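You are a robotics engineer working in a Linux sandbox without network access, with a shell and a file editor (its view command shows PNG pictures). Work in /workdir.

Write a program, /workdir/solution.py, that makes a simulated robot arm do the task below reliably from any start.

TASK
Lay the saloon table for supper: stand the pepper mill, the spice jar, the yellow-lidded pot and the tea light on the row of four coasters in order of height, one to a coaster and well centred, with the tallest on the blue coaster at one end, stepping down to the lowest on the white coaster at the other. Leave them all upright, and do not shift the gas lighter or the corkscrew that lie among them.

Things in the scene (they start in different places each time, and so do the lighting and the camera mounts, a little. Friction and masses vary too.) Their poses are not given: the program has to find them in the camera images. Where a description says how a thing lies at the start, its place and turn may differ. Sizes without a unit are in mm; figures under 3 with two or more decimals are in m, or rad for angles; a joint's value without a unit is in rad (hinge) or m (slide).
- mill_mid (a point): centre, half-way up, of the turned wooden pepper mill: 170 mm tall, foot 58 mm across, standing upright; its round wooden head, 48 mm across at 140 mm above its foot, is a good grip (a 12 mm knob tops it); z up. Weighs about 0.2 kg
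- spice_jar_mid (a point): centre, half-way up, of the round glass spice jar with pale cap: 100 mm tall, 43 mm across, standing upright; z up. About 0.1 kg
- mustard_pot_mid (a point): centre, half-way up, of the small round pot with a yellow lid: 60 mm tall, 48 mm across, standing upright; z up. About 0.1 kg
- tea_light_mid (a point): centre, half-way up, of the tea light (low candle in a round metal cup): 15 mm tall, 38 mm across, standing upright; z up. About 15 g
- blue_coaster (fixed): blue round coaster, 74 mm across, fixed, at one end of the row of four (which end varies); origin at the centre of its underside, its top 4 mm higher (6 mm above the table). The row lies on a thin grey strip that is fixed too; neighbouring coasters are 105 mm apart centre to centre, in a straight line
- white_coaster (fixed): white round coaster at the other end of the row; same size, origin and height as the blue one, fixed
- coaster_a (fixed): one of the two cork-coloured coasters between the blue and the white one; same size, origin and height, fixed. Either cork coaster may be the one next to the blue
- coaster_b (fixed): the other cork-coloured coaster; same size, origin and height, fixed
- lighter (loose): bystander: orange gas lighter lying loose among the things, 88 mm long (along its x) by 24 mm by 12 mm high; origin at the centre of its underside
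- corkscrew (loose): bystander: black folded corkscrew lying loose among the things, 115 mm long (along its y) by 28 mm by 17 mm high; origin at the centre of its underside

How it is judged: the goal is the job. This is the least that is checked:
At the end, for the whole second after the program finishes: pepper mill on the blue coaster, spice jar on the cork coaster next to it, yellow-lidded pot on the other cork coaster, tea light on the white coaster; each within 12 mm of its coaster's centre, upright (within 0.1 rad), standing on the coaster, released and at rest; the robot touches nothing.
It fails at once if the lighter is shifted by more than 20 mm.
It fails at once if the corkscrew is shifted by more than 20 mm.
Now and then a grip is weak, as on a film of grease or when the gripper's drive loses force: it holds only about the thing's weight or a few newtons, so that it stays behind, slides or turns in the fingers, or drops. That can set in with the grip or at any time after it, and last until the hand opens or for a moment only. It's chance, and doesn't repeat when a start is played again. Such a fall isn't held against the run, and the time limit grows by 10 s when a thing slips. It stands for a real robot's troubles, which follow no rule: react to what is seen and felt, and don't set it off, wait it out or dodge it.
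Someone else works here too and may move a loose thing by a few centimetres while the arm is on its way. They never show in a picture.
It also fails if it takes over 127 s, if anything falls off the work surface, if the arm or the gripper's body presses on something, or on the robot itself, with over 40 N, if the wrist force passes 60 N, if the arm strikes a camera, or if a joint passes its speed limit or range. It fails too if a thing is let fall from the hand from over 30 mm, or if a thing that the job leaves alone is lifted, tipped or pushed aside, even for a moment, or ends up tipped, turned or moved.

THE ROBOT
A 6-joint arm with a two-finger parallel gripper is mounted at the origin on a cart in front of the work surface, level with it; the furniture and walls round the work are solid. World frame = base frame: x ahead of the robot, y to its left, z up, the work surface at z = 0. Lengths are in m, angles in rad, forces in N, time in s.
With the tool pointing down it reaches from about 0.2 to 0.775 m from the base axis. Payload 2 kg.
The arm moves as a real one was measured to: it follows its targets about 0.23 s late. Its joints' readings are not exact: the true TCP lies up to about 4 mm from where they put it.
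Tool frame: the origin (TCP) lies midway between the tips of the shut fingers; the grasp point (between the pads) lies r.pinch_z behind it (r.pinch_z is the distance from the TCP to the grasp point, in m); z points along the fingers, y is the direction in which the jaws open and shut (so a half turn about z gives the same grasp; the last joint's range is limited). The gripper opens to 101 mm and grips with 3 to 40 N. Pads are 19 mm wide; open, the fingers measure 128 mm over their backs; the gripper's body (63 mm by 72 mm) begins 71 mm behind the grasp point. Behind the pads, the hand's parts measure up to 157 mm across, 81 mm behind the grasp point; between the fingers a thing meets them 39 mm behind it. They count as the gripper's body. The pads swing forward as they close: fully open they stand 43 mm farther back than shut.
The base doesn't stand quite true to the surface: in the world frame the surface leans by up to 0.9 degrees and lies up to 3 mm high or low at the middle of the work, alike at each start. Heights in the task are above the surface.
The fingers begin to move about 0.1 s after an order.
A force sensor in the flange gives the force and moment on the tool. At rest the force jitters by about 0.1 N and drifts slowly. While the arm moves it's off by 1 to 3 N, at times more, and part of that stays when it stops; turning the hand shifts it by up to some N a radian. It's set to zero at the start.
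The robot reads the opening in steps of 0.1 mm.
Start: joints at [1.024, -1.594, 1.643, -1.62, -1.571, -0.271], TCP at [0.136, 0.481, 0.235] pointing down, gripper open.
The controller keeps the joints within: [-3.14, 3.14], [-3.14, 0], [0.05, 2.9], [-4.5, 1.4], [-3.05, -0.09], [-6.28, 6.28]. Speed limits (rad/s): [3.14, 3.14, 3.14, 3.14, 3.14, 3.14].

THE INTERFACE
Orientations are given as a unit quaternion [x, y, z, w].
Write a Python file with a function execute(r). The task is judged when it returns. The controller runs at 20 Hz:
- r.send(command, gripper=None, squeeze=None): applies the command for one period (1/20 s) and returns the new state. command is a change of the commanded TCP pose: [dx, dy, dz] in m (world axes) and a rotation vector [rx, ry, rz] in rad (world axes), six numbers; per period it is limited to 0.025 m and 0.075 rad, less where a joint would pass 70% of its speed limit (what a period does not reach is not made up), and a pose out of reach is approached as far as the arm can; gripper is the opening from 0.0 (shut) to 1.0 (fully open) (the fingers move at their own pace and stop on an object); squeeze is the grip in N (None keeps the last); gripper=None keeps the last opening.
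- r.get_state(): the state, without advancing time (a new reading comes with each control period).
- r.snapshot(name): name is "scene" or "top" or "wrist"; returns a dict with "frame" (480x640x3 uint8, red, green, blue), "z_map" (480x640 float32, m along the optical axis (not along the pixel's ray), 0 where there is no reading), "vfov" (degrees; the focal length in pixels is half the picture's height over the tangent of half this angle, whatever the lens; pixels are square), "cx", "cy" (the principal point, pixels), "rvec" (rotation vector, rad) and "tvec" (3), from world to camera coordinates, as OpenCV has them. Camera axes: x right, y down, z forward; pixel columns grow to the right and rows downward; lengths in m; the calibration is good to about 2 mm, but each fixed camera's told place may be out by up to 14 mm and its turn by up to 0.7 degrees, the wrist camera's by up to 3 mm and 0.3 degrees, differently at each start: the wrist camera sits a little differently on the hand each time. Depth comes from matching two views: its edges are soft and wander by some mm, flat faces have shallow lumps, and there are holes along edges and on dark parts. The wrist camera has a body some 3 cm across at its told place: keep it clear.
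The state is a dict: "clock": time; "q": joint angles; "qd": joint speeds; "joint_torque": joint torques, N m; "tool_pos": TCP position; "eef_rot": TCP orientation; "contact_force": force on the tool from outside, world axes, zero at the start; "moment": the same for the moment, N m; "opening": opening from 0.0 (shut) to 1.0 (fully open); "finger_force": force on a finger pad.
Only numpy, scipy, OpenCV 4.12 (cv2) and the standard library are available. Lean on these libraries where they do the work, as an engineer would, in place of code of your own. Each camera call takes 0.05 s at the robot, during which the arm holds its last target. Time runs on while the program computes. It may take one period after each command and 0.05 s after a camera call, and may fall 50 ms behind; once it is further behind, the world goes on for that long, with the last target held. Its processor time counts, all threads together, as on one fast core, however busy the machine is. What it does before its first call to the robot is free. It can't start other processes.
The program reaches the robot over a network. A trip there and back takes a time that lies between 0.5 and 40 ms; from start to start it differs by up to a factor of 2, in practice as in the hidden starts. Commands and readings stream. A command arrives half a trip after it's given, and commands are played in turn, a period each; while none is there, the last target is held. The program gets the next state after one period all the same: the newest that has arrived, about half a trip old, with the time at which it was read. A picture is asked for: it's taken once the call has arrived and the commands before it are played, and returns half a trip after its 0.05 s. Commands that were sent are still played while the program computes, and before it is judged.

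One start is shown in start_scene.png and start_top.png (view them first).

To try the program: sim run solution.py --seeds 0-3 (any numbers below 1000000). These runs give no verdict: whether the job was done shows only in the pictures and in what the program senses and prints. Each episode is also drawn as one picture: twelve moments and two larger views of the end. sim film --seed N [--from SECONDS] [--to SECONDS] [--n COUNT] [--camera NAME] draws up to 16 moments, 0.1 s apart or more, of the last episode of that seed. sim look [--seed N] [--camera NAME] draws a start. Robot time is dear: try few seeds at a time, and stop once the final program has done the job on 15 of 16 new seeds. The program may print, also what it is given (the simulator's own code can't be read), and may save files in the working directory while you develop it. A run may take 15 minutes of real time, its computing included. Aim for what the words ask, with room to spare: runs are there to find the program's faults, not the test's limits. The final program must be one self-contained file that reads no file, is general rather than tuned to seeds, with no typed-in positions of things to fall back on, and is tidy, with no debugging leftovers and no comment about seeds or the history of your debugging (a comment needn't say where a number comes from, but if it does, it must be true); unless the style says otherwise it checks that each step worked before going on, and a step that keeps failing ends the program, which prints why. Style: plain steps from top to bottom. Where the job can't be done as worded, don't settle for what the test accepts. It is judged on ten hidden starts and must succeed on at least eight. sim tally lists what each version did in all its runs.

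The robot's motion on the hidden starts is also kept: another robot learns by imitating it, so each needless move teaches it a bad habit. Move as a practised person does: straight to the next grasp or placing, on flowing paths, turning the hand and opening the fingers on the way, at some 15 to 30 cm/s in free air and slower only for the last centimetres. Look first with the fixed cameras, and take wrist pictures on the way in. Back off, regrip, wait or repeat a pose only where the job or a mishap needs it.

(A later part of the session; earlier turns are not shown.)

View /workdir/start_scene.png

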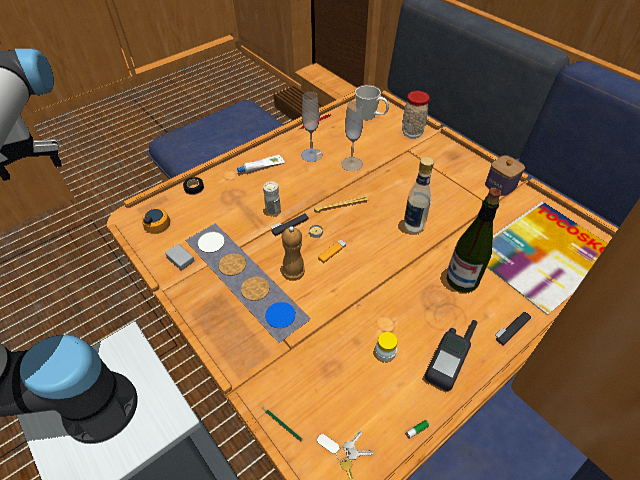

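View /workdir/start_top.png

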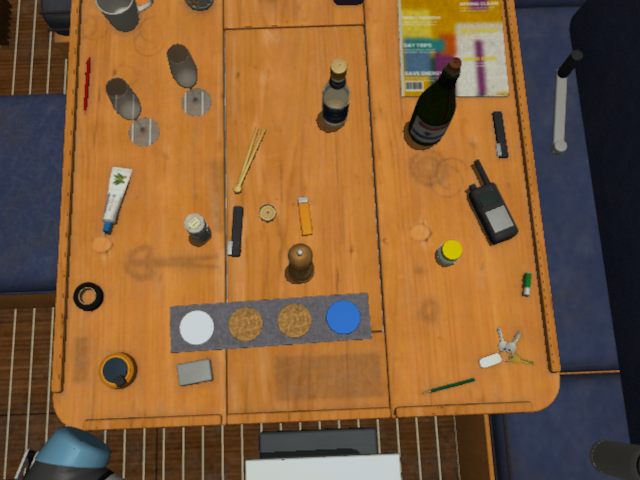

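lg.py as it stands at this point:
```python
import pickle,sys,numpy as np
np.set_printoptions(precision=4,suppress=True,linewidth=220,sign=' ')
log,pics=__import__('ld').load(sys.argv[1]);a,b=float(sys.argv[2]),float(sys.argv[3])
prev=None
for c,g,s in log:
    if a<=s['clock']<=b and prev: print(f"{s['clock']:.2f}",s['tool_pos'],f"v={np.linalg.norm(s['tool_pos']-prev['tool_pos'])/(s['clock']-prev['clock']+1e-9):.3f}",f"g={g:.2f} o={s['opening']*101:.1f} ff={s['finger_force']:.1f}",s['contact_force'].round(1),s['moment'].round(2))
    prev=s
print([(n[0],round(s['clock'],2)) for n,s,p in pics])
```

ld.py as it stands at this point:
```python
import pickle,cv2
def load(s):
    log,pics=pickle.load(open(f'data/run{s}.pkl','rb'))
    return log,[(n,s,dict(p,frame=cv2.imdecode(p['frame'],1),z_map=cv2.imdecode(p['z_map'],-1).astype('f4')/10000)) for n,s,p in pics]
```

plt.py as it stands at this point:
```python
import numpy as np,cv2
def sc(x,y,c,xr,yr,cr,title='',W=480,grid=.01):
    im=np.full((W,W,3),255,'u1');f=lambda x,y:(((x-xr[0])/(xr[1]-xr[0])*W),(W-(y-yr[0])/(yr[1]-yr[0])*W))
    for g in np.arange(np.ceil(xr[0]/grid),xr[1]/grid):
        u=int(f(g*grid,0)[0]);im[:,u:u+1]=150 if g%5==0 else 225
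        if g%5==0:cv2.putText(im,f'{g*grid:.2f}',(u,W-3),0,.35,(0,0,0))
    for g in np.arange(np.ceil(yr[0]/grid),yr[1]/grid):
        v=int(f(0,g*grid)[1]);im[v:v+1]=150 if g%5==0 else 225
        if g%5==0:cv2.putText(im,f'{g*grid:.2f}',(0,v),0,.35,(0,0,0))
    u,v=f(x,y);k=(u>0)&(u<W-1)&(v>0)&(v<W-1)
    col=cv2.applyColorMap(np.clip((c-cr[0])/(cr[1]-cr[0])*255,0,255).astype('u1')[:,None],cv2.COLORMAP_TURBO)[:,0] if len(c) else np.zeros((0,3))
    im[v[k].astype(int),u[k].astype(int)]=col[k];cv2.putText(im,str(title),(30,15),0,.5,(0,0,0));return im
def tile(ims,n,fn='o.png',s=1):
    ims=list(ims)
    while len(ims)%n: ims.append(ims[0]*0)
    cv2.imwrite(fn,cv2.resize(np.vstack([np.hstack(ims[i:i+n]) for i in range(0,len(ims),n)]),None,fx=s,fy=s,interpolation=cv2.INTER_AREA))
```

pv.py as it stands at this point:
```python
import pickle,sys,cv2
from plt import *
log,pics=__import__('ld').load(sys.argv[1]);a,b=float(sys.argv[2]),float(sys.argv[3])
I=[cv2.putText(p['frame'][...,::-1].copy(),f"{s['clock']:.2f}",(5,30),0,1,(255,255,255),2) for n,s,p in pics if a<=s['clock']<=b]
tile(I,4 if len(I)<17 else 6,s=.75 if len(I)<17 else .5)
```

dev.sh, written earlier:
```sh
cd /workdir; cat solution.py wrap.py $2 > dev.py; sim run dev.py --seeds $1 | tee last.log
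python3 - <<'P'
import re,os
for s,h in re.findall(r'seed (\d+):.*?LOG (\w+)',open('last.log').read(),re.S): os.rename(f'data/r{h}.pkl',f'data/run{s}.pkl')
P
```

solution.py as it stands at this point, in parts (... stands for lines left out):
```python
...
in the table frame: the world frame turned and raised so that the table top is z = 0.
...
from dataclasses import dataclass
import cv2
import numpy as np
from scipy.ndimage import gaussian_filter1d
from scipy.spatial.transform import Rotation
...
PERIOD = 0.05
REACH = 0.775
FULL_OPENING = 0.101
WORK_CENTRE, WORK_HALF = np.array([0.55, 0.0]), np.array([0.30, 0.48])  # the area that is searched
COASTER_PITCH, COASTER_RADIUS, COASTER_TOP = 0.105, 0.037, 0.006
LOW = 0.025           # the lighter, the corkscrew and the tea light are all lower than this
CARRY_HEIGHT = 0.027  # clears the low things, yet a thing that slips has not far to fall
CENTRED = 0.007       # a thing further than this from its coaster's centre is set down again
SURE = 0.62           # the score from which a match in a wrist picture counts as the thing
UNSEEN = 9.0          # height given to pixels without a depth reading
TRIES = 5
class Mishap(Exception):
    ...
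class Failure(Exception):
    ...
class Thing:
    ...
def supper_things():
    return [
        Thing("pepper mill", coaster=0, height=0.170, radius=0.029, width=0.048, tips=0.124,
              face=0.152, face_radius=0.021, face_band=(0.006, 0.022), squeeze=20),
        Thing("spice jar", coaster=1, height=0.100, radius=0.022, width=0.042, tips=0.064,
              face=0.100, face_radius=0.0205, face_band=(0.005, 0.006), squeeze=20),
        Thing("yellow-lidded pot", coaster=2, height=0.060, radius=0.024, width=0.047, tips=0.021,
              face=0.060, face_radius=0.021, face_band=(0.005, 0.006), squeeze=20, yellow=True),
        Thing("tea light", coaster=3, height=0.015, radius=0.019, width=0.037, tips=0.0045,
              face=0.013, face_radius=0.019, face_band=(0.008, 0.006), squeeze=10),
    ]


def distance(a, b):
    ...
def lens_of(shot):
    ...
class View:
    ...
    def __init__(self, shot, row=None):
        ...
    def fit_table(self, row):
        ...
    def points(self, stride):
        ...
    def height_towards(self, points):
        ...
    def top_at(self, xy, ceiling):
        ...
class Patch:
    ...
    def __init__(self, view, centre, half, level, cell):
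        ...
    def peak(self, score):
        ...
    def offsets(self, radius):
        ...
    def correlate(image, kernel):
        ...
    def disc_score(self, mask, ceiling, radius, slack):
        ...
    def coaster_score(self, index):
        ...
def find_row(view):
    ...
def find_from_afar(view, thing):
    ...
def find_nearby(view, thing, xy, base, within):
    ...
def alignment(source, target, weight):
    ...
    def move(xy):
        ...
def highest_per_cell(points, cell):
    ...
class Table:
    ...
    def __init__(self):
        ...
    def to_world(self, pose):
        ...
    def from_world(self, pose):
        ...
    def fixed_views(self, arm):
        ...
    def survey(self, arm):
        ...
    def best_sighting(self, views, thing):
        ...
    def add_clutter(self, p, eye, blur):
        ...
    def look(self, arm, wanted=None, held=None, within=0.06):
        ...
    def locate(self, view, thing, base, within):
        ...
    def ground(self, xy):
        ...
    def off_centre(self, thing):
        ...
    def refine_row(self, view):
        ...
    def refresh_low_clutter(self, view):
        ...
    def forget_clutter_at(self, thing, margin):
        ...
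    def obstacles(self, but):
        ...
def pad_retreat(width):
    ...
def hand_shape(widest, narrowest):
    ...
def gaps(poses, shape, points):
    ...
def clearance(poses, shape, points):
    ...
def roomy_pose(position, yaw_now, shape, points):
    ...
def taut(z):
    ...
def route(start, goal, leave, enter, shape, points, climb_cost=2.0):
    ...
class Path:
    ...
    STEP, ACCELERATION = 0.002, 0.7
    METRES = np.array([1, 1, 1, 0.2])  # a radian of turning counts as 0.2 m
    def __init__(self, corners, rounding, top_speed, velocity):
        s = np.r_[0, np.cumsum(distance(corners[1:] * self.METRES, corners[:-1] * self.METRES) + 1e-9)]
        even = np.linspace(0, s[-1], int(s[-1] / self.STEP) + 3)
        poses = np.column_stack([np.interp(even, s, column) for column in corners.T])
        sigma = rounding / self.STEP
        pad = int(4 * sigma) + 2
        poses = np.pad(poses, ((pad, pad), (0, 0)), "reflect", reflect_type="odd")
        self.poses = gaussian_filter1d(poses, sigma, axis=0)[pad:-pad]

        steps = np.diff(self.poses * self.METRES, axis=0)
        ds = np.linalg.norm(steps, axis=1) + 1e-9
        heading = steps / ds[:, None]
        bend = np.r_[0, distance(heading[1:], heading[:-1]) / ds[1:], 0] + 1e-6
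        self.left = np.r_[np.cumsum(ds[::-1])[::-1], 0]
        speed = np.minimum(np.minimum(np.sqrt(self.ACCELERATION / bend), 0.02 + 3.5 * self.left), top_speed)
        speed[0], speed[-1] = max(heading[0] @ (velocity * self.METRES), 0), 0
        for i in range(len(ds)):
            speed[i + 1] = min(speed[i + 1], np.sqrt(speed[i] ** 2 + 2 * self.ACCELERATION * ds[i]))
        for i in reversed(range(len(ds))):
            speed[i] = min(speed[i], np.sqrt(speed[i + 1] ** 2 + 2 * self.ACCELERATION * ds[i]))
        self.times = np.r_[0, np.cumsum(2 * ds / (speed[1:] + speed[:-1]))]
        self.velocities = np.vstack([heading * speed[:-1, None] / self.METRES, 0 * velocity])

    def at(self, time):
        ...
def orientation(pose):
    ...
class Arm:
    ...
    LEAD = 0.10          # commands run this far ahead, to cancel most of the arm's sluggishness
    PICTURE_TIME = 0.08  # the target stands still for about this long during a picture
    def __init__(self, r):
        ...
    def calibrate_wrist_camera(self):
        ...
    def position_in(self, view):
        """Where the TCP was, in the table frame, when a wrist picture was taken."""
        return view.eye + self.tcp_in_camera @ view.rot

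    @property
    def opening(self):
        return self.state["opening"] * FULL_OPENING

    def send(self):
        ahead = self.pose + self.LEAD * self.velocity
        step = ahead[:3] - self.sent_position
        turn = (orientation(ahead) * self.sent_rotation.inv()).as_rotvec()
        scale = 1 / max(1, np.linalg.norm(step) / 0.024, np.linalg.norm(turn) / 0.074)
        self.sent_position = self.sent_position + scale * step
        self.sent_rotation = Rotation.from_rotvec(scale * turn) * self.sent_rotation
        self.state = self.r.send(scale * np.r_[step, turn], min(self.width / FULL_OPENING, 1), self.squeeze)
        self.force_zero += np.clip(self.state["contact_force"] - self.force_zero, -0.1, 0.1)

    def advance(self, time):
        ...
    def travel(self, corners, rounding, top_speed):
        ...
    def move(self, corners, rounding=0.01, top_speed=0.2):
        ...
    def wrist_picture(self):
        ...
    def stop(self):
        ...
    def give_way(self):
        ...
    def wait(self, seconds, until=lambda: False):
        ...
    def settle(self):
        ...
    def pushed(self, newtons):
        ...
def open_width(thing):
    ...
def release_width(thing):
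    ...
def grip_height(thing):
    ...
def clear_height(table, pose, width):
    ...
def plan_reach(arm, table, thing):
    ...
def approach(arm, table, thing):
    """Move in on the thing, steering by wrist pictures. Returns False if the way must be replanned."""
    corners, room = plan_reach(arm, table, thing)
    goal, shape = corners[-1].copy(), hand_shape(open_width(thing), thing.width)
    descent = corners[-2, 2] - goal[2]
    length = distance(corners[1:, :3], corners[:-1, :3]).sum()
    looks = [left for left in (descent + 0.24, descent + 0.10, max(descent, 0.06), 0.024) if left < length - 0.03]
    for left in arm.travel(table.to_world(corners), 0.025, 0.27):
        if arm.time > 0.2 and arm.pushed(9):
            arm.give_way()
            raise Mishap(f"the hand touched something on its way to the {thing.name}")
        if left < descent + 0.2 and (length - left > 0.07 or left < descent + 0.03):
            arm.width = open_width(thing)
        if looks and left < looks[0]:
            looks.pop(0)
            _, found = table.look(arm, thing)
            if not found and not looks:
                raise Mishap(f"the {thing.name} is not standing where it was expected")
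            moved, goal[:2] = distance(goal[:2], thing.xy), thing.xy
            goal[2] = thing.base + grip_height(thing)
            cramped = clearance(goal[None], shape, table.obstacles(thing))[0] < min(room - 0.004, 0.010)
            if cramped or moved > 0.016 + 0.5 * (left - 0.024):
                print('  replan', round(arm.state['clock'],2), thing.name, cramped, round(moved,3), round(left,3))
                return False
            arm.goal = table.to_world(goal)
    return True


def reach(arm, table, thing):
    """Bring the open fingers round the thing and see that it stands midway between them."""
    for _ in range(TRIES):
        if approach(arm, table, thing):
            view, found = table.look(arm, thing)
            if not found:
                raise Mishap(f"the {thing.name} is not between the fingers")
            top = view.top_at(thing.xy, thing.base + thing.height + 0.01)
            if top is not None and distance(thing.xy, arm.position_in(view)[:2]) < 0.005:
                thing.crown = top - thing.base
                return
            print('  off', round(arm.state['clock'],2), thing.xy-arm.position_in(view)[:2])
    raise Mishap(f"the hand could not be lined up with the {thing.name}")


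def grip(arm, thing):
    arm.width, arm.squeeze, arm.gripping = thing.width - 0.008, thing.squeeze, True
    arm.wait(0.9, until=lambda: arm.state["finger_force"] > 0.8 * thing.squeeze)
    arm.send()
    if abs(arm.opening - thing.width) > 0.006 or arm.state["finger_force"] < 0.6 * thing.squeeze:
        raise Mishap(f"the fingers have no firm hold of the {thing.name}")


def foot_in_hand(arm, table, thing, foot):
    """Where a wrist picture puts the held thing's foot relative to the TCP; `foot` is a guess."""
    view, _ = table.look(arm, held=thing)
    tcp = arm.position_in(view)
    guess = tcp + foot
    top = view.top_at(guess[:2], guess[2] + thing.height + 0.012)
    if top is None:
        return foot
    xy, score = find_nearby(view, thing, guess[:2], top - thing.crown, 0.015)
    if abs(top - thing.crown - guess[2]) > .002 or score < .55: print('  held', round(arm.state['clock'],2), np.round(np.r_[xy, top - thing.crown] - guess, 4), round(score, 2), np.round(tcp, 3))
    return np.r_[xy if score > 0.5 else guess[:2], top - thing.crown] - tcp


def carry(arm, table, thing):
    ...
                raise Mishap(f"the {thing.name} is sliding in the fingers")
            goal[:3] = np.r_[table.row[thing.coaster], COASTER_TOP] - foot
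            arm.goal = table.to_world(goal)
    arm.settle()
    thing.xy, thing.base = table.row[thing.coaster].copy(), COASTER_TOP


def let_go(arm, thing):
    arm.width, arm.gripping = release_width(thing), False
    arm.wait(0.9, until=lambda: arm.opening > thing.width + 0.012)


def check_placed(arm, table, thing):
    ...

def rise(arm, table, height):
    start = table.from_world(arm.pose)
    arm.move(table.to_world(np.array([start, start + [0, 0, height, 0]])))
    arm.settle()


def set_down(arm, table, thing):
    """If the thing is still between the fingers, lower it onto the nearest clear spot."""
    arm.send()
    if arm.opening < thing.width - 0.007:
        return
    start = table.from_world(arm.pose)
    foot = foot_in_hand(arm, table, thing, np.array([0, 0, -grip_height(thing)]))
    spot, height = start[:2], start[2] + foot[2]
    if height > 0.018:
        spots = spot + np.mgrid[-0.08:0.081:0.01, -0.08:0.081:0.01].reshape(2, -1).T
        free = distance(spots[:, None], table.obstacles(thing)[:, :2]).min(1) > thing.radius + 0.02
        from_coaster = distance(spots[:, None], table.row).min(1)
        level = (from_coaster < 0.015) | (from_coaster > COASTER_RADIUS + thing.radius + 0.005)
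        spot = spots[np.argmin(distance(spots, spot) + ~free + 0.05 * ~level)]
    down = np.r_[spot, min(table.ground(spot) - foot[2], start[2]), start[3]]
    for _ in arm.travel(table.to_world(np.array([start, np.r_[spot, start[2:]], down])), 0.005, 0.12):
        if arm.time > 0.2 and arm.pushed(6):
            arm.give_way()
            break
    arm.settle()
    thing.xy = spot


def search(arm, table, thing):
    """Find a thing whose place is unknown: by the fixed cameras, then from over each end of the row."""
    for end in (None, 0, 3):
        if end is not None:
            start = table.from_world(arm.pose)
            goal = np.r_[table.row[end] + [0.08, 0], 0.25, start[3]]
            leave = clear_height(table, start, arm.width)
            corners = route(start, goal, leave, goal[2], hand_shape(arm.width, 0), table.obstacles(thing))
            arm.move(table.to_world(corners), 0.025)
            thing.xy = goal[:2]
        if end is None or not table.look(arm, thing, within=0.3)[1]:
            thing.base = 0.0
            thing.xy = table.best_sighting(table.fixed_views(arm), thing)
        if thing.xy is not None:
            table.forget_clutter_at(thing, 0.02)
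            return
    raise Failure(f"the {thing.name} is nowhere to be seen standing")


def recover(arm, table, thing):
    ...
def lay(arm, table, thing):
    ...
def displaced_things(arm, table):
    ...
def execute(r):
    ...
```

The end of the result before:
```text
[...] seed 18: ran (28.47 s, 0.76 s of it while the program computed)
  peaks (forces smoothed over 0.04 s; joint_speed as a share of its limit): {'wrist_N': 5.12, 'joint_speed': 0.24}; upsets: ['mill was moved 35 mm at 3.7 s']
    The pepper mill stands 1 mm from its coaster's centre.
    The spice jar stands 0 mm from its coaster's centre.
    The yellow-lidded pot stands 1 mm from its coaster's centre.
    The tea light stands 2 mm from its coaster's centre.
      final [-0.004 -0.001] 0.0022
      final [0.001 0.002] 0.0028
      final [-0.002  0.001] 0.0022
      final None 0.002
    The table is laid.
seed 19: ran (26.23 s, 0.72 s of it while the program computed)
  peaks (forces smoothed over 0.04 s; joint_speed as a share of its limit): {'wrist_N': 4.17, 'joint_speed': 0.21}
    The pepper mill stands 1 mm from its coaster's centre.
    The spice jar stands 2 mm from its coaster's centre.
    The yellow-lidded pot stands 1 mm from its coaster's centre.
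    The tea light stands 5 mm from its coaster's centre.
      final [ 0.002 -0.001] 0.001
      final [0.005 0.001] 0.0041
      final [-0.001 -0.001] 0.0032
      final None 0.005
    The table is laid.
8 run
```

```bash
cd /workdir; python3 lg.py 17 10.1 12.6 | cut -c1-110; python3 lg.py 14 4.3 7 | cut -c1-110; python3 - <<'E'
import ld,numpy as np,solution as S,cv2
from plt import tile
I=[]
for s in (12,13,15,19):
    log,p=ld.load(s);W=[x for x in p if x[0]=='wrist']
    for n,st,sh in W[-4:]:
        v=S.View(sh);xy=log[-1][2]['tool_pos'][:2];pa=S.Patch(v,xy,.06,.006,.0004)
        im=np.dstack([pa.blue,pa.green,pa.red]).astype('u1').copy()
        p2=S.Patch(v,xy,.077,.006,.001);c,sc=p2.peak(p2.coaster_score(3));px=lambda q:tuple(((q-pa.corner)/pa.cell)[::-1].round().astype(int).tolist())
        cv2.circle(im,px(c),int(.037/.0004),(0,0,255));cv2.putText(im,f'{s} {st["clock"]:.1f} {sc:.2f} {np.round(c*1000)}',(0,15),0,.45,(0,255,0));cv2.drawMarker(im,px(xy),(0,255,0));I.append(im)
tile(I,4)
E
```

View /workdir/o.png

```text
10.10 [ 0.5889  0.2506  0.0545] v=0.001 g=0.34 o=64.0 ff=0.0 [-0.1 -0.1  0.2] [-0.   -0.04 -0.01]
10.15 [ 0.5889  0.2506  0.0545] v=0.001 g=0.34 o=57.7 ff=0.0 [-0.1  0.1  0.4] [ 0.01 -0.04 -0.02]
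10.20 [ 0.5889  0.2506  0.0545] v=0.000 g=0.34 o=51.3 ff=0.0 [-0.1  0.1  0.6] [-0.   -0.03 -0.  ]
10.25 [ 0.5889  0.2506  0.0544] v=0.000 g=0.34 o=44.9 ff=0.0 [ 0.2 -0.   0.2] [-0.01 -0.05 -0.01]
10.30 [ 0.5891  0.2506  0.0546] v=0.005 g=0.34 o=41.3 ff=18.7 [-0.8 -0.3  2. ] [-0.06  0.17 -0.01]
10.35 [ 0.5891  0.2506  0.0546] v=0.000 g=0.34 o=41.3 ff=18.9 [-0.4  0.   2.7] [-0.02  0.02 -0.  ]
10.40 [ 0.5891  0.2506  0.0546] v=0.000 g=0.34 o=41.3 ff=18.9 [-0.   0.1  2.7] [-0.03  0.03  0.  ]
10.45 [ 0.589   0.2506  0.0547] v=0.002 g=0.34 o=41.3 ff=18.9 [ 0.3  0.  -0.3] [-0.01 -0.1  -0.  ]
10.50 [ 0.5888  0.2505  0.0553] v=0.013 g=0.34 o=41.6 ff=8.3 [-0.2  0.  -1.5] [-0.    0.01 -0.  ]
10.55 [ 0.5887  0.2505  0.0572] v=0.038 g=0.34 o=41.9 ff=2.8 [ 0.6 -0.5 -0.7] [-0.01 -0.03 -0.01]
10.60 [ 0.5886  0.2504  0.0606] v=0.068 g=0.34 o=41.9 ff=2.3 [-0.2  0.7 -0.5] [-0.01 -0.09  0.  ]
10.72 [ 0.5885  0.2503  0.0682] v=0.065 g=0.34 o=41.9 ff=2.0 [ 0.   0.2 -0.2] [-0.01 -0.    0.01]
10.77 [ 0.5884  0.2503  0.0687] v=0.009 g=0.34 o=41.9 ff=2.0 [ 0.1  0.3  0.1] [-0.03 -0.02 -0.  ]
10.82 [ 0.5884  0.2503  0.0682] v=0.010 g=0.34 o=41.9 ff=2.0 [ 0.1  0.6  0.6] [-0.02 -0.05  0.01]
10.87 [ 0.5884  0.2503  0.067 ] v=0.023 g=0.34 o=41.9 ff=2.1 [-0.1 -0.6  0.2] [-0.01 -0.08 -0.  ]
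10.92 [ 0.5884  0.2503  0.0656] v=0.028 g=0.34 o=41.9 ff=2.2 [ 0.2 -0.2  0.8] [-0.04 -0.08 -0.  ]
10.97 [ 0.5883  0.2503  0.0644] v=0.026 g=0.34 o=41.9 ff=2.2 [ 0.4  0.4  0.6] [-0.02 -0.08  0.  ]
11.02 [ 0.5883  0.2503  0.0634] v=0.019 g=0.34 o=41.9 ff=2.3 [ 0.7  0.3  0.5] [-0.04 -0.08  0.02]
11.07 [ 0.5883  0.2503  0.0629] v=0.011 g=0.34 o=41.9 ff=2.3 [ 0.6  0.6  0.6] [-0.04 -0.07  0.01]
11.12 [ 0.5883  0.2503  0.0626] v=0.006 g=0.65 o=41.9 ff=2.3 [ 0.5  0.3  0.5] [-0.04 -0.06  0.01]
11.17 [ 0.5883  0.2503  0.0624] v=0.003 g=0.65 o=41.9 ff=2.3 [ 0.5  0.5  0.4] [-0.04 -0.07  0.01]
11.22 [ 0.5883  0.2503  0.0622] v=0.003 g=0.65 o=44.9 ff=0.0 [ 0.3  0.3  0.8] [-0.03 -0.01  0.01]
11.27 [ 0.5883  0.2503  0.0622] v=0.002 g=0.65 o=51.2 ff=0.0 [-0.3  0.4  0.5] [-0.03 -0.01 -0.01]
11.32 [ 0.5883  0.2503  0.0621] v=0.001 g=0.65 o=57.5 ff=0.0 [-0.1  0.1  0.8] [-0.02 -0.01  0.01]
11.37 [ 0.5883  0.2503  0.0621] v=0.001 g=0.65 o=63.8 ff=0.0 [ 0.3  0.2  0.6] [-0.02  0.    0.01]
11.42 [ 0.5883  0.2503  0.0621] v=0.000 g=0.65 o=65.9 ff=0.0 [ 0.3 -0.2  0.6] [-0.01 -0.02  0.01]
11.47 [ 0.5883  0.2503  0.0621] v=0.000 g=0.65 o=66.0 ff=0.0 [-0.   0.2  0.3] [-0.02 -0.01  0.01]
11.52 [ 0.5883  0.2503  0.0621] v=0.000 g=0.65 o=66.0 ff=0.0 [ 0.3  0.2  0.2] [-0.02 -0.02 -0.  ]
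11.57 [ 0.5883  0.2503  0.0621] v=0.000 g=0.65 o=66.0 ff=0.0 [ 0.2  0.   0.4] [-0.01 -0.02  0.  ]
11.62 [ 0.5883  0.2503  0.0621] v=0.000 g=0.65 o=66.0 ff=0.0 [-0.1  0.3  0.3] [-0.02  0.   -0.  ]
11.73 [ 0.5883  0.2503  0.0621] v=0.000 g=0.65 o=66.0 ff=0.0 [-0.  -0.1  0.4] [-0.01 -0.01  0.  ]
11.78 [ 0.5883  0.2503  0.062 ] v=0.002 g=0.85 o=66.0 ff=0.0 [ 0.3  0.   0.9] [-0.01 -0.01  0.  ]
11.83 [ 0.5884  0.2505  0.0613] v=0.014 g=0.85 o=66.0 ff=0.0 [ 0.4 -0.2  0.5] [ 0.   -0.   -0.01]
11.88 [ 0.5884  0.2506  0.0601] v=0.025 g=0.85 o=69.0 ff=0.0 [ 0.7 -0.2  0.8] [-0.01  0.    0.  ]
11.93 [ 0.5883  0.2508  0.0586] v=0.029 g=0.85 o=75.2 ff=0.0 [-0.2  0.5  1.1] [-0.02 -0.01  0.  ]
11.98 [ 0.5883  0.2509  0.0573] v=0.027 g=0.85 o=81.5 ff=0.0 [ 0.5 -0.4  1.1] [-0.01 -0.01 -0.  ]
12.03 [ 0.5883  0.2511  0.0562] v=0.021 g=0.85 o=85.8 ff=0.0 [ 0.1 -0.4  1.2] [-0.01 -0.02 -0.  ]
12.15 [ 0.5883  0.2512  0.0551] v=0.010 g=0.34 o=85.9 ff=0.0 [ 0.1 -0.1  0.6] [-0.02 -0.02  0.01]
12.20 [ 0.5883  0.2513  0.0549] v=0.004 g=0.34 o=85.9 ff=0.0 [ 0.3 -0.2  0.3] [-0.03 -0.03 -0.  ]
12.25 [ 0.5883  0.2513  0.0548] v=0.002 g=0.34 o=83.0 ff=0.0 [ 0.3  0.   0.3] [-0.01 -0.06 -0.  ]
12.30 [ 0.5883  0.2513  0.0547] v=0.001 g=0.34 o=76.9 ff=0.0 [ 0.2  0.1  0.4] [-0.02 -0.05  0.  ]
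12.35 [ 0.5883  0.2513  0.0547] v=0.001 g=0.34 o=70.4 ff=0.0 [ 0.1 -0.3  0.5] [-0.01 -0.05  0.01]
12.40 [ 0.5883  0.2513  0.0547] v=0.001 g=0.34 o=64.0 ff=0.0 [ 0.1 -0.2  0.3] [-0.01 -0.04 -0.01]
12.45 [ 0.5883  0.2513  0.0546] v=0.000 g=0.34 o=57.7 ff=0.0 [ 0.3 -0.1  0.3] [-0.02 -0.04  0.  ]
12.50 [ 0.5883  0.2513  0.0546] v=0.000 g=0.34 o=51.3 ff=0.0 [ 0.  -0.   0.5] [-0.02 -0.02  0.  ]
12.55 [ 0.5883  0.2513  0.0546] v=0.000 g=0.34 o=44.9 ff=0.0 [-0.2  0.   0.3] [-0.02 -0.03 -0.01]
12.60 [ 0.5884  0.2513  0.0548] v=0.005 g=0.34 o=41.3 ff=18.9 [-0.9 -0.4  1.9] [-0.06  0.13  0.  ]
[('w', 0.06), ('t', 0.12), ('s', 0.27), ('w', 2.98), ('w', 3.45), ('w', 3.87), ('w', 4.13), ('w', 4.6), ('w', 
4.31 [ 0.7019  0.0354  0.1119] v=0.002 g=0.40 o=89.2 ff=0.0 [ 0.   0.2  0.3] [ 0.    0.01 -0.02]
4.36 [ 0.702   0.0353  0.1118] v=0.002 g=0.40 o=83.7 ff=0.0 [ 0.4  0.1  0.5] [-0.01  0.02 -0.  ]
4.41 [ 0.702   0.0353  0.1118] v=0.001 g=0.40 o=77.4 ff=0.0 [ 0.   0.3  0. ] [ 0.01  0.   -0.  ]
4.46 [ 0.702   0.0353  0.1117] v=0.001 g=0.40 o=70.4 ff=0.0 [ 0.   0.1  0.2] [-0.  0. -0.]
4.51 [ 0.702   0.0353  0.1117] v=0.001 g=0.40 o=63.7 ff=0.0 [ 0.3  0.4  0.1] [ 0.   -0.   -0.01]
4.56 [ 0.702   0.0353  0.1117] v=0.000 g=0.40 o=57.2 ff=0.0 [-0.1  0.4  0.2] [-0.01  0.   -0.01]
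4.61 [ 0.702   0.0353  0.1117] v=0.000 g=0.40 o=50.9 ff=0.0 [ 0.1  0.1  0.1] [-0.01 -0.01 -0.01]
4.66 [ 0.7023  0.0353  0.112 ] v=0.008 g=0.40 o=46.8 ff=19.7 [-1.5 -0.2  1.3] [-0.06  0.33 -0.02]
4.71 [ 0.7022  0.0353  0.112 ] v=0.002 g=0.40 o=46.8 ff=19.9 [ 0.2 -0.   3.1] [-0.05 -0.05 -0.  ]
4.76 [ 0.7022  0.0353  0.112 ] v=0.000 g=0.40 o=46.8 ff=19.9 [ 0.3  0.   2.9] [-0.06 -0.04 -0.01]
4.81 [ 0.7021  0.0353  0.1121] v=0.002 g=0.40 o=46.8 ff=19.8 [ 0.5  0.4  0.3] [-0.05 -0.16 -0.01]
4.86 [ 0.7019  0.0353  0.1126] v=0.011 g=0.40 o=46.9 ff=14.8 [ 0.7  0.5 -1.2] [-0.09 -0.32 -0.01]
4.91 [ 0.7018  0.0354  0.1145] v=0.037 g=0.40 o=47.1 ff=7.6 [-0.2  0.6 -1.7] [-0.04 -0.12 -0.01]
4.96 [ 0.7017  0.0355  0.1178] v=0.067 g=0.40 o=47.1 ff=6.4 [-0.5 -0.  -2.2] [-0.06 -0.14 -0.01]
5.01 [ 0.7013  0.0356  0.1224] v=0.093 g=0.40 o=46.8 ff=7.2 [-0.3 -0.7 -0.4] [-0.1  -0.21 -0.01]
5.12 [ 0.7002  0.0362  0.1303] v=0.068 g=0.40 o=45.8 ff=7.2 [ 0.2  0.1  0.8] [-0.02  0.02 -0.  ]
5.17 [ 0.7001  0.0362  0.1308] v=0.012 g=0.40 o=45.7 ff=7.2 [-0.1  0.2  0.3] [-0.04  0.03 -0.  ]
5.22 [ 0.7001  0.0362  0.1305] v=0.006 g=0.40 o=45.7 ff=7.9 [-0.  -0.2  1.8] [-0.04  0.07 -0.01]
5.28 [ 0.7002  0.0362  0.1295] v=0.021 g=0.40 o=45.8 ff=9.2 [-0.4 -0.2  1.7] [-0.05  0.05 -0.01]
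5.33 [ 0.7001  0.0361  0.1281] v=0.028 g=0.40 o=46.1 ff=7.7 [-0.9 -0.   1.4] [-0.04  0.02 -0.01]
5.38 [ 0.7001  0.0361  0.1267] v=0.028 g=0.40 o=46.4 ff=7.4 [ 0.1 -0.3  1.1] [-0.03 -0.02  0.01]
5.42 [ 0.7001  0.0361  0.1255] v=0.023 g=0.40 o=46.5 ff=7.4 [-0.4 -0.3  1.3] [-0.01 -0.05  0.01]
5.47 [ 0.7001  0.0361  0.1247] v=0.016 g=0.40 o=46.5 ff=7.4 [-0.3 -0.4  1.5] [-0.02 -0.07 -0.  ]
5.53 [ 0.7002  0.0361  0.1242] v=0.009 g=0.40 o=46.7 ff=7.4 [ 0.4 -0.1  1.8] [-0.03 -0.08  0.02]
5.58 [ 0.7002  0.0361  0.124 ] v=0.005 g=0.71 o=46.7 ff=7.4 [ 0.5 -0.2  1.6] [-0.03 -0.09  0.02]
5.62 [ 0.7002  0.0361  0.1238] v=0.003 g=0.71 o=46.7 ff=7.4 [ 0.5 -0.2  1.3] [-0.05 -0.1  -0.01]
5.67 [ 0.7001  0.0361  0.1237] v=0.004 g=0.71 o=49.7 ff=0.0 [ 0.1  0.  -0.3] [ 0.    0.01 -0.  ]
5.72 [ 0.7001  0.0361  0.1235] v=0.004 g=0.71 o=56.0 ff=0.2 [ 0.3  0.3 -0.2] [ 0.08  0.04  0.  ]
5.78 [ 0.7001  0.0361  0.1234] v=0.001 g=0.71 o=62.3 ff=0.0 [ 0.5 -0.1  0.1] [-0.01  0.01  0.01]
5.83 [ 0.7001  0.0361  0.1234] v=0.001 g=0.71 o=68.6 ff=0.0 [ 0.  -0.4 -0. ] [-0.    0.02  0.01]
5.88 [ 0.7001  0.0361  0.1234] v=0.000 g=0.71 o=71.9 ff=0.0 [ 0.2 -0.2 -0.2] [-0.01  0.    0.  ]
5.92 [ 0.7001  0.0361  0.1234] v=0.000 g=0.71 o=71.9 ff=0.0 [ 0.2 -0.2 -0.1] [-0.01  0.    0.  ]
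5.97 [ 0.7001  0.0361  0.1233] v=0.000 g=0.71 o=71.9 ff=0.0 [ 0.3 -0.3 -0.2] [-0.   -0.01 -0.  ]
6.03 [ 0.7001  0.0361  0.1233] v=0.000 g=0.71 o=71.9 ff=0.0 [ 0.4 -0.  -0. ] [ 0.01 -0.01  0.01]
6.08 [ 0.7001  0.0361  0.1233] v=0.000 g=0.71 o=71.9 ff=0.0 [ 0.  -0.1 -0.2] [-0. -0. -0.]
6.19 [ 0.7001  0.0361  0.1233] v=0.000 g=0.71 o=71.9 ff=0.0 [ 0.4 -0.1 -0. ] [-0.01  0.    0.  ]
6.24 [ 0.7001  0.0361  0.1233] v=0.002 g=0.91 o=71.9 ff=0.0 [ 0.5  0.   0.2] [-0.01 -0.02 -0.01]
6.29 [ 0.6997  0.0361  0.1226] v=0.016 g=0.91 o=71.9 ff=0.0 [ 0.1  0.3 -0.1] [-0.01 -0.02 -0.  ]
6.34 [ 0.699   0.0361  0.1212] v=0.031 g=0.91 o=75.1 ff=0.0 [-0.8 -0.1  0.3] [-0.02 -0.   -0.  ]
6.39 [ 0.6981  0.0361  0.1194] v=0.040 g=0.91 o=81.1 ff=0.0 [ 0.  -0.1 -0. ] [ 0.01  0.   -0.02]
6.44 [ 0.6971  0.0361  0.1177] v=0.040 g=0.91 o=87.0 ff=0.0 [ 0.4  0.4  0.6] [-0.03  0.    0.01]
6.49 [ 0.6963  0.0361  0.1161] v=0.036 g=0.91 o=91.6 ff=0.0 [ 0.1  0.5  0.3] [-0.01 -0.01 -0.01]
6.54 [ 0.6955  0.0361  0.1147] v=0.031 g=0.91 o=92.0 ff=0.0 [ 0.3  0.3 -0. ] [-0.01  0.01 -0.01]
6.59 [ 0.6949  0.0361  0.1136] v=0.026 g=0.91 o=92.0 ff=0.0 [-0.  -0.3  0. ] [ 0.    0.02 -0.01]
6.71 [ 0.6943  0.0361  0.1123] v=0.013 g=0.40 o=92.0 ff=0.0 [ 0.2  0.8  0.2] [-0.01  0.01 -0.02]
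6.76 [ 0.6941  0.0361  0.1121] v=0.005 g=0.40 o=92.0 ff=0.0 [ 0.4  0.6  0. ] [-0.01  0.01 -0.  ]
6.81 [ 0.6941  0.0361  0.112 ] v=0.002 g=0.40 o=89.2 ff=0.0 [ 0.1  0.7  0.1] [-0.    0.   -0.01]
6.86 [ 0.694   0.0361  0.1119] v=0.002 g=0.40 o=83.7 ff=0.0 [ 0.   0.5 -0.1] [ 0.    0.   -0.02]
6.91 [ 0.694   0.0361  0.1118] v=0.001 g=0.40 o=77.4 ff=0.0 [ 0.1  0.1 -0.1] [-0.01 -0.   -0.  ]
6.96 [ 0.694   0.0361  0.1118] v=0.001 g=0.40 o=70.4 ff=0.0 [ 0.1  0.2 -0.3] [-0.   -0.01 -0.01]
[('w', 0.06), ('t', 0.12), ('s', 0.27), ('w', 2.48), ('w', 3.0), ('w', 3.38), ('w', 3.64), ('w', 4.16), ('w',
```

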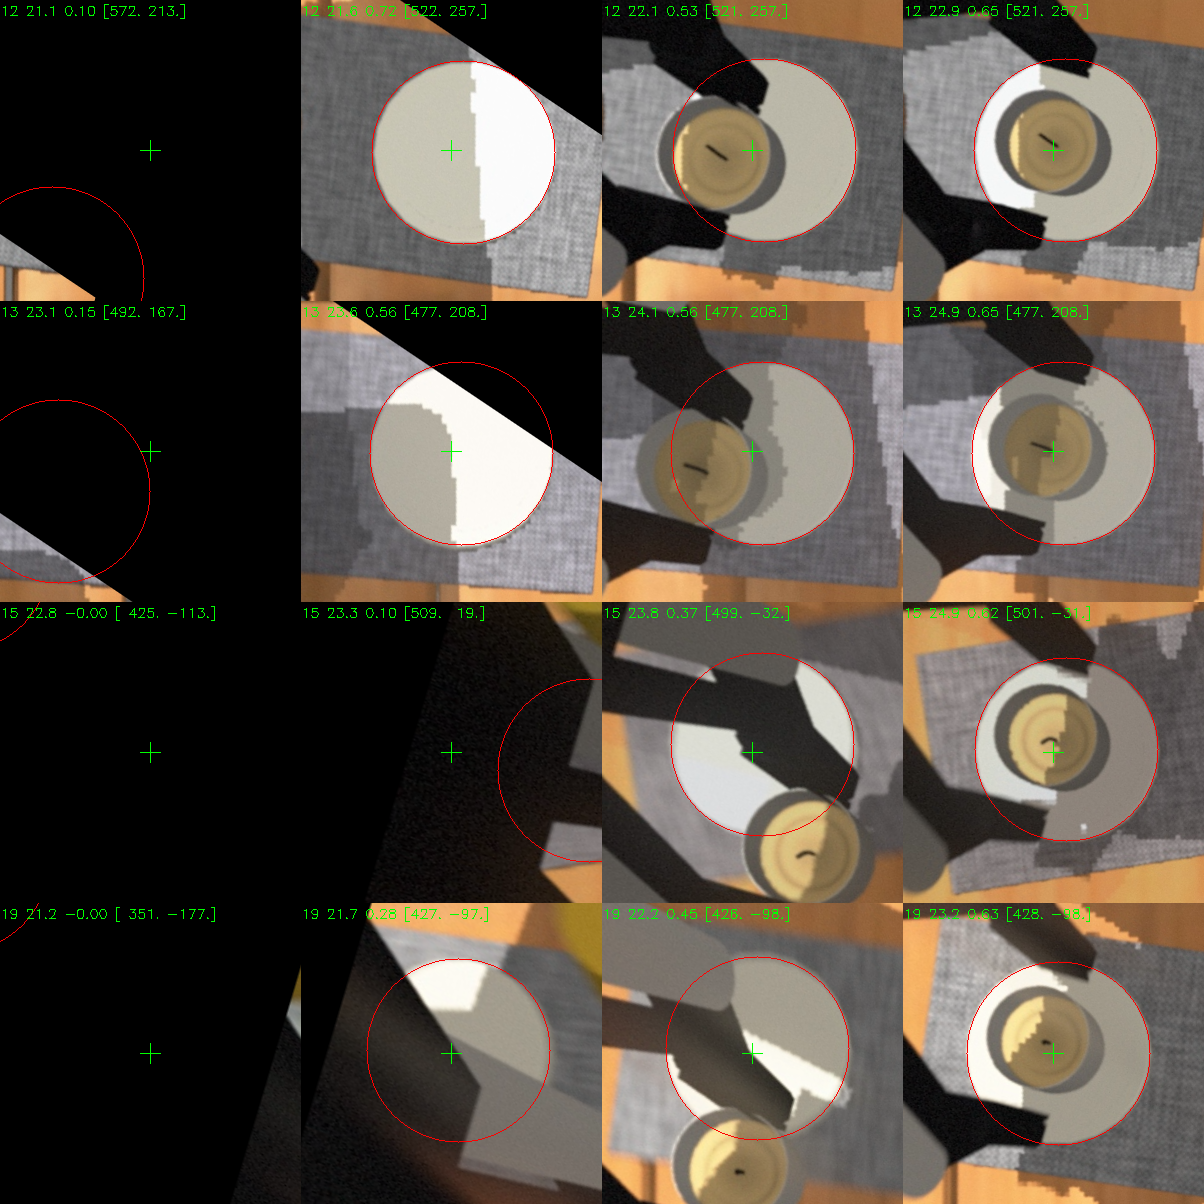

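```bash
cd /workdir; python3 - <<'E'
import ld,numpy as np
log,p=ld.load(17);F=np.array([x[2]['contact_force'] for x in log]);i=np.linalg.norm(F,axis=1).argmax();t=log[i][2]['clock'];print(t)
import os;os.system(f'python3 lg.py 17 {t-.7} {t+.5} | cut -c1-110; python3 pv.py 17 {t-2} {t+1.5}')
E
```

View /workdir/o.png

```text
22.03 [ 0.5603 -0.2072  0.0375] v=0.186 g=0.39 o=46.3 ff=23.4 [-1.4  0.3 -3.1] [-0.15  0.13  0.02]
22.08 [ 0.5537 -0.2092  0.037 ] v=0.139 g=0.39 o=46.3 ff=24.9 [-0.6 -0.5 -0.5] [-0.05  0.11 -0.  ]
22.13 [ 0.5484 -0.2107  0.0359] v=0.113 g=0.39 o=46.3 ff=24.9 [ 0.2  0.9 -0.4] [-0.06  0.11  0.02]
22.18 [ 0.5442 -0.2118  0.0338] v=0.096 g=0.39 o=46.3 ff=24.9 [-0.   0.5 -0.9] [-0.06  0.11  0.02]
22.23 [ 0.5413 -0.2126  0.0312] v=0.079 g=0.39 o=46.3 ff=24.9 [-0.7 -0.1 -1.2] [-0.06  0.08  0.04]
22.28 [ 0.5393 -0.213   0.0286] v=0.066 g=0.39 o=46.3 ff=24.9 [-0.1  0.7 -0.3] [-0.05  0.04  0.01]
22.33 [ 0.538  -0.2133  0.0262] v=0.055 g=0.39 o=46.3 ff=24.9 [-0.5 -0.3 -0.7] [-0.02  0.03  0.  ]
22.38 [ 0.5371 -0.2135  0.0241] v=0.046 g=0.39 o=46.3 ff=24.9 [-0.7  0.2 -1. ] [-0.04 -0.    0.  ]
22.43 [ 0.5366 -0.2136  0.0222] v=0.039 g=0.39 o=46.3 ff=24.9 [ 0.3  0.2 -0.9] [-0.03 -0.    0.  ]
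22.48 [ 0.5362 -0.2137  0.0207] v=0.032 g=0.39 o=46.3 ff=24.9 [ 0.1 -0.6 -0.3] [-0.03 -0.02  0.  ]
22.53 [ 0.5361 -0.2137  0.0195] v=0.023 g=0.39 o=46.3 ff=26.1 [-2.   3.2 15.3] [ 1.13  0.93 -0.  ]
22.58 [ 0.5362 -0.2138  0.0194] v=0.004 g=0.70 o=46.3 ff=26.7 [-4.6  5.  21.8] [ 1.66  1.85 -0.01]
22.63 [ 0.5363 -0.214   0.0194] v=0.003 g=0.70 o=46.3 ff=26.8 [-4.8  5.3 22.9] [ 1.76  2.   -0.01]
22.68 [ 0.5362 -0.2139  0.0192] v=0.005 g=0.70 o=49.3 ff=0.0 [ 0.   0.5  0. ] [-0.02 -0.    0.01]
22.73 [ 0.5359 -0.2138  0.0188] v=0.010 g=0.70 o=55.5 ff=0.0 [ 0.2  0.3  0.8] [-0.02  0.01  0.01]
22.78 [ 0.5359 -0.2138  0.0189] v=0.002 g=0.70 o=61.9 ff=0.0 [-0.   0.1  0.5] [-0.03  0.    0.01]
22.90 [ 0.536  -0.2138  0.0192] v=0.003 g=0.70 o=71.0 ff=0.0 [-0.3  0.3  0.5] [-0.04 -0.02  0.01]
22.95 [ 0.536  -0.2137  0.0194] v=0.004 g=0.70 o=71.0 ff=0.0 [-0.1  0.2 -0.1] [-0.02 -0.03  0.01]
23.00 [ 0.5359 -0.2137  0.0203] v=0.017 g=0.70 o=71.0 ff=0.0 [ 0.3  0.1 -0. ] [-0.02 -0.01  0.02]
23.12 [ 0.5361 -0.2136  0.0284] v=0.070 g=0.70 o=71.0 ff=0.0 [-0.4  0.3 -0.5] [-0.01 -0.   -0.  ]
[('w', 0.06), ('t', 0.12), ('s', 0.27), ('w', 2.98), ('w', 3.45), ('w', 3.87), ('w', 4.13), ('w', 4.6), ('w', 
22.6333
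```

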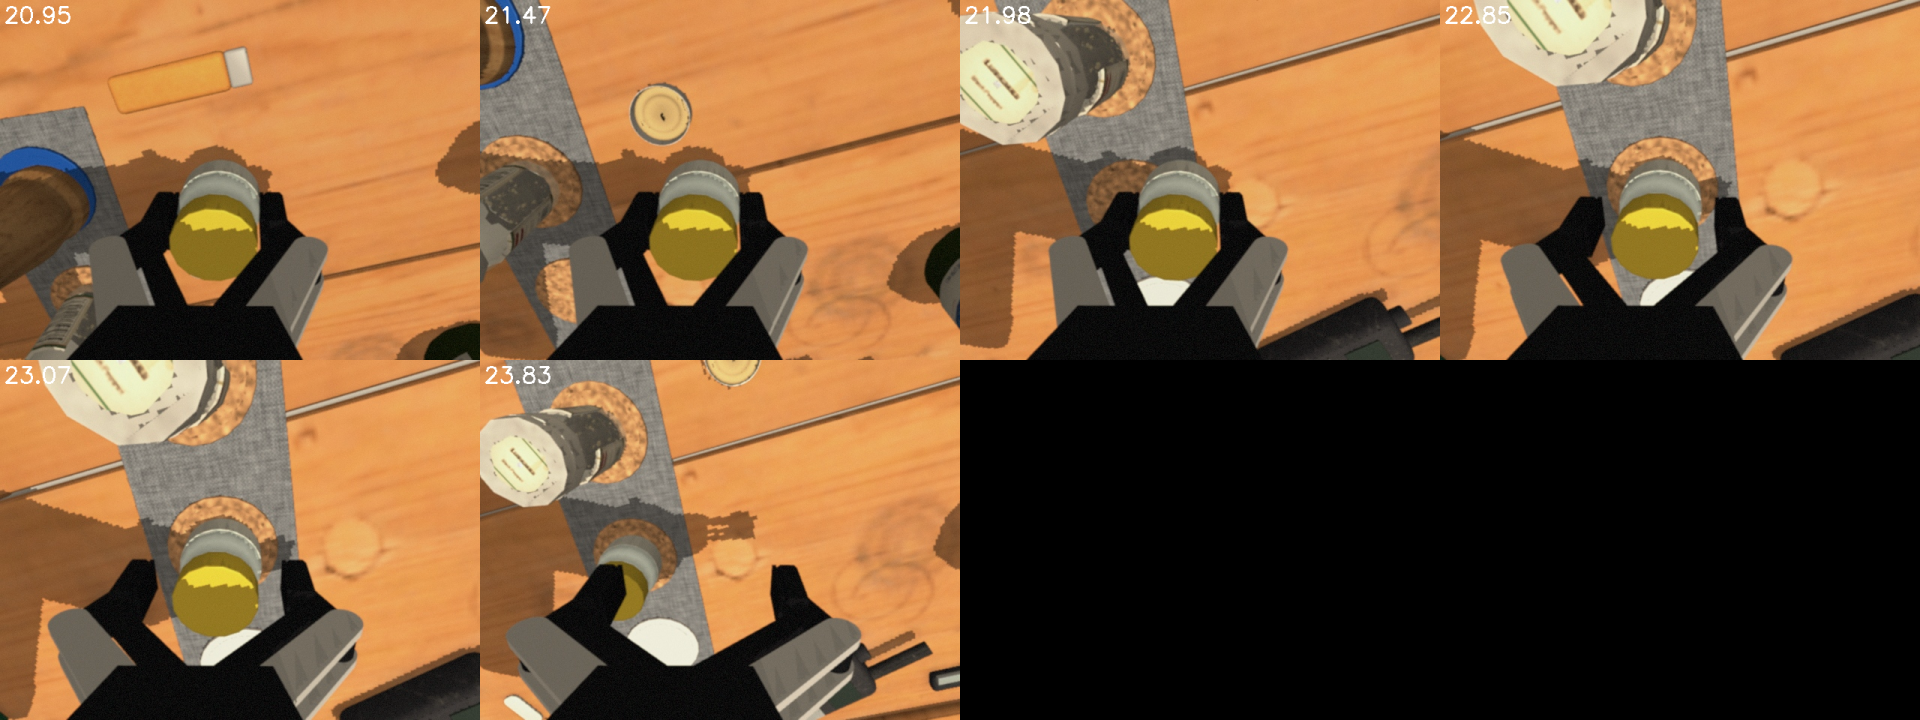

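```bash
cd /workdir; python3 - <<'E'
t=open('solution.py').read()
def rep(a,b):
    global t
    assert t.count(a)==1,a
    t=t.replace(a,b)
def between(a,b,new):
    global t
    i=t.index(a);j=t.index(b,i);t=t[:i]+new+t[j:]
rep("(0.006, 0.022), squeeze=20","(0.006, 0.022), squeeze=14")
t=t.replace("squeeze=20","squeeze=12").replace("squeeze=10","squeeze=8")
rep("""    looks = [left for left in (descent + 0.24, descent + 0.10, max(descent, 0.06), 0.024) if left < length - 0.03]
""","""    looks = [left for left in (descent + 0.24, descent + 0.10, max(descent, 0.06), 0.024)
             if 1.15 * left + 0.02 < length]
""")
rep("arm.position_in(view)[:2]) < 0.005:","arm.position_in(view)[:2]) < 0.004:")
rep("""    arm.wait(0.9, until=lambda: arm.state["finger_force"] > 0.8 * thing.squeeze)
""","""    arm.wait(0.9, until=lambda: arm.firm)
""")
rep("""or arm.state["finger_force"] < 0.6 * thing.squeeze:""","or not arm.firm:")
rep("""    def send(self):""","""    @property
    def firm(self):
        return self.state["finger_force"] > 0.7 * self.squeeze

    def send(self):""")
between("def foot_in_hand","def let_go",'''def measure_hang(arm, table, thing, expected):
    """How far below the TCP a wrist picture puts the held thing's foot."""
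    view, _ = table.look(arm, held=thing)
    tcp = arm.position_in(view)
    top = view.top_at(tcp[:2], tcp[2] - expected + thing.height + 0.012)
    if top is None or abs(tcp[2] - top + thing.crown - expected) > .0015: print('  held', round(arm.state['clock'],2), top and round(tcp[2] - top + thing.crown - expected, 4), np.round(tcp, 3))
    return expected if top is None else tcp[2] - top + thing.crown


def plan_carry(arm, table, thing, hang):
    start, points = table.from_world(arm.pose), table.obstacles(thing)
    hand, load = hand_shape(release_width(thing), thing.width), (0, 0, 0, 0, thing.radius, -hang)
    goal = roomy_pose(np.r_[table.row[thing.coaster], COASTER_TOP + hang], start[3], hand, points)
    cruise = CARRY_HEIGHT + hang
    return route(start, goal, cruise, cruise, hand + [load], points, climb_cost=5.0)


def carry(arm, table, thing):
    """Lift the gripped thing a little, take it across and stand it on its coaster."""
    hang, gripped = table.from_world(arm.pose)[2] - thing.base, arm.opening
    corners = plan_carry(arm, table, thing, hang)
    length = distance(corners[1:, :3], corners[:-1, :3]).sum()
    looks = list(np.arange(0.024, length - 0.08, 0.11)[::-1])
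    lifting, was_firm = True, True
    for left in arm.travel(table.to_world(corners), 0.011, 0.22):
        thing.xy = table.from_world(arm.state["tool_pos"])[:2]
        if not (arm.firm or was_firm) or abs(arm.opening - gripped) > 0.002:
            raise Mishap(f"the grip on the {thing.name} gave way")
        was_firm = arm.firm
        if arm.time > 0.3 and arm.pushed(6):
            arm.give_way()
            if left < 0.008:
                break
            raise Mishap(f"the {thing.name} touched something on its way")
        if arm.firm and (arm.time > 0.17 if lifting else looks and left < looks[0]):
            looks = [mark for mark in looks if mark < left]
            now = measure_hang(arm, table, thing, hang)
            if now - hang > (0.003 if lifting else 0.006):
                raise Mishap(f"the {thing.name} is sliding in the fingers")
            arm.goal = table.to_world(np.r_[table.row[thing.coaster], COASTER_TOP + now, corners[-1, 3]])
            lifting = False
    arm.settle()
    thing.xy, thing.base = table.row[thing.coaster].copy(), COASTER_TOP


''')
between("def set_down","def search",'''def resting_spot(table, thing, xy):
    """The nearest place where the thing can stand: its coaster if close, or else clear, level table."""
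    if distance(xy, table.row[thing.coaster]) < 0.05:
        return table.row[thing.coaster].copy()
    spots = xy + np.mgrid[-0.08:0.081:0.01, -0.08:0.081:0.01].reshape(2, -1).T
    free = distance(spots[:, None], table.obstacles(thing)[:, :2]).min(1) > thing.radius + 0.015
    from_coaster = distance(spots[:, None], table.row).min(1)
    level = (from_coaster < 0.02) | (from_coaster > COASTER_RADIUS + thing.radius + 0.005)
    return spots[np.argmin(distance(spots, xy) + ~free + 0.05 * ~level)]


def set_down(arm, table, thing):
    """If the thing is still between the fingers, lower it to the table."""
    arm.send()
    if arm.opening < thing.width - 0.007:
        return
    hang = measure_hang(arm, table, thing, grip_height(thing))
    start = table.from_world(arm.pose)
    thing.xy = resting_spot(table, thing, start[:2]) if start[2] - hang > 0.017 else start[:2]
    over = np.r_[thing.xy, start[2:]]
    down = np.r_[thing.xy, min(table.ground(thing.xy) + hang, start[2]), start[3]]
    for _ in arm.travel(table.to_world(np.array([start, over, down])), 0.005, 0.12):
        if arm.time > 0.2 and arm.pushed(5):
            arm.give_way()
            break
    arm.settle()


''')
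rep("0.02 + 3.5 * self.left","0.015 + 3.5 * self.left")
open('solution.py','w').write(t)
E
cat > fault_drop.py <<'E'
class _F:
    def __init__(s):
        s.rng=np.random.default_rng();s.n=0;s.grips=0;s.on=False;s.hit=set(s.rng.choice(4,2,replace=False).tolist());s.done=set();s.at=None
    def __call__(s,st,g,sq):
        k={14:0,8:3}.get(sq, 1 if g<.36 else 2)
        if g>.5: s.n=0;s.on=False;s.at=s.rng.integers(8,26)
        elif st['finger_force']>5: s.n+=1
        if s.n==s.at and k in s.hit|{0} and k not in s.done: s.on=st['opening']+.03;s.done.add(k);s.t=st['clock'];print('  INJECT drop',k,round(st['clock'],2))
        if s.on and st['clock']-s.t<.2: return s.on,sq
        return g,sq
FAULT=_F()
E
bash dev.sh 20-25 fault_drop.py | grep -v "drawn\|LOG\|printed\|final"
```

```text
seed 20: ran (33.26 s, 0.89 s of it while the program computed)
  peaks (forces smoothed over 0.04 s; joint_speed as a share of its limit): {'wrist_N': 17.59, 'joint_speed': 0.32}; upsets: ['mill was moved 26 mm at 3.3 s']
      INJECT drop 0 6.28
    At 6.4 s the grip on the pepper mill gave way.
      held 6.47 0.0071 [ 0.544 -0.159  0.132]
    The pepper mill stands 1 mm from its coaster's centre.
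    The spice jar stands 1 mm from its coaster's centre.
      INJECT drop 2 20.6
    At 20.8 s the grip on the yellow-lidded pot gave way.
      held 20.8 0.019 [0.532 0.073 0.042]
    The yellow-lidded pot stands 1 mm from its coaster's centre.
    The tea light stands 1 mm from its coaster's centre.
    The table is laid.
seed 21: ran (15.12 s, 1.12 s of it while the program computed)
  peaks (forces smoothed over 0.04 s; joint_speed as a share of its limit): {'wrist_N': 3.27, 'joint_speed': 0.19}
      INJECT drop 0 4.47
    At 4.6 s the grip on the pepper mill gave way.
      held 4.67 0.0247 [0.575 0.311 0.144]
    Stopped: the pepper mill is nowhere to be seen standing.
seed 22: ran (34.45 s, 0.81 s of it while the program computed)
  peaks (forces smoothed over 0.04 s; joint_speed as a share of its limit): {'wrist_N': 43.72, 'joint_speed': 0.25}
      INJECT drop 0 5.24
    At 5.4 s the grip on the pepper mill gave way.
      held 5.44 0.0196 [0.456 0.132 0.143]
    The pepper mill stands 6 mm from its coaster's centre.
    The spice jar stands 0 mm from its coaster's centre.
      INJECT drop 2 18.7
    At 18.9 s the grip on the yellow-lidded pot gave way.
      held 18.9 0.0257 [ 0.584 -0.175  0.042]
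    The yellow-lidded pot stands 0 mm from its coaster's centre.
    At 26.6 s the grip on the tea light gave way.
      held 26.65 0.0078 [0.597 0.    0.008]
    The tea light stands 2 mm from its coaster's centre.
    The table is laid.
seed 23: ran (33.62 s, 0.86 s of it while the program computed)
  peaks (forces smoothed over 0.04 s; joint_speed as a share of its limit): {'wrist_N': 37.39, 'joint_speed': 0.25}; upsets: ['mill was moved 27 mm at 3.5 s']
      INJECT drop 0 6.78
    At 7.0 s the grip on the pepper mill gave way.
      held 7.06 0.0328 [ 0.477 -0.174  0.144]
    At 10.7 s the grip on the pepper mill gave way.
      held 10.74 0.0074 [ 0.495 -0.179  0.125]
    The pepper mill stands 1 mm from its coaster's centre.
    The spice jar stands 1 mm from its coaster's centre.
    The yellow-lidded pot stands 1 mm from its coaster's centre.
      INJECT drop 3 29.42
    At 29.6 s the grip on the tea light gave way.
      held 29.67 0.0036 [0.491 0.192 0.01 ]
    The tea light stands 3 mm from its coaster's centre.
    The table is laid.
seed 24: ran (31.93 s, 1.2 s of it while the program computed)
  peaks (forces smoothed over 0.04 s; joint_speed as a share of its limit): {'wrist_N': 33.33, 'joint_speed': 0.2}; upsets: ['mill was moved 35 mm at 3.0 s']
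      INJECT drop 0 5.9
    At 6.0 s the grip on the pepper mill gave way.
      held 6.1 0.0196 [ 0.497 -0.15   0.145]
    At 11.2 s the pepper mill stands 8 mm off centre.
    The pepper mill stands 1 mm from its coaster's centre.
    At 18.7 s the grip on the spice jar gave way.
      held 18.72 0.0075 [0.622 0.238 0.066]
      INJECT drop 1 21.38
    At 21.5 s the grip on the spice jar gave way.
      held 21.58 0.0124 [0.593 0.189 0.087]
    Stopped: the spice jar is nowhere to be seen standing.
seed 25: ran (32.89 s, 0.82 s of it while the program computed)
  peaks (forces smoothed over 0.04 s; joint_speed as a share of its limit): {'wrist_N': 10.85, 'joint_speed': 0.25}
      INJECT drop 0 4.4
    At 4.6 s the grip on the pepper mill gave way.
      held 4.65 0.0286 [0.586 0.284 0.144]
      held 7.83 0.0017 [0.594 0.297 0.124]
      held 8.31 0.0016 [0.557 0.255 0.145]
      held 8.88 0.0016 [0.478 0.17  0.144]
    The pepper mill stands 6 mm from its coaster's centre.
    The spice jar stands 1 mm from its coaster's centre.
      INJECT drop 2 20.68
    At 20.9 s the grip on the yellow-lidded pot gave way.
      held 20.93 0.0187 [ 0.476 -0.055  0.04 ]
    The yellow-lidded pot stands 1 mm from its coaster's centre.
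    The tea light stands 3 mm from its coaster's centre.
    The table is laid.
6 run
```

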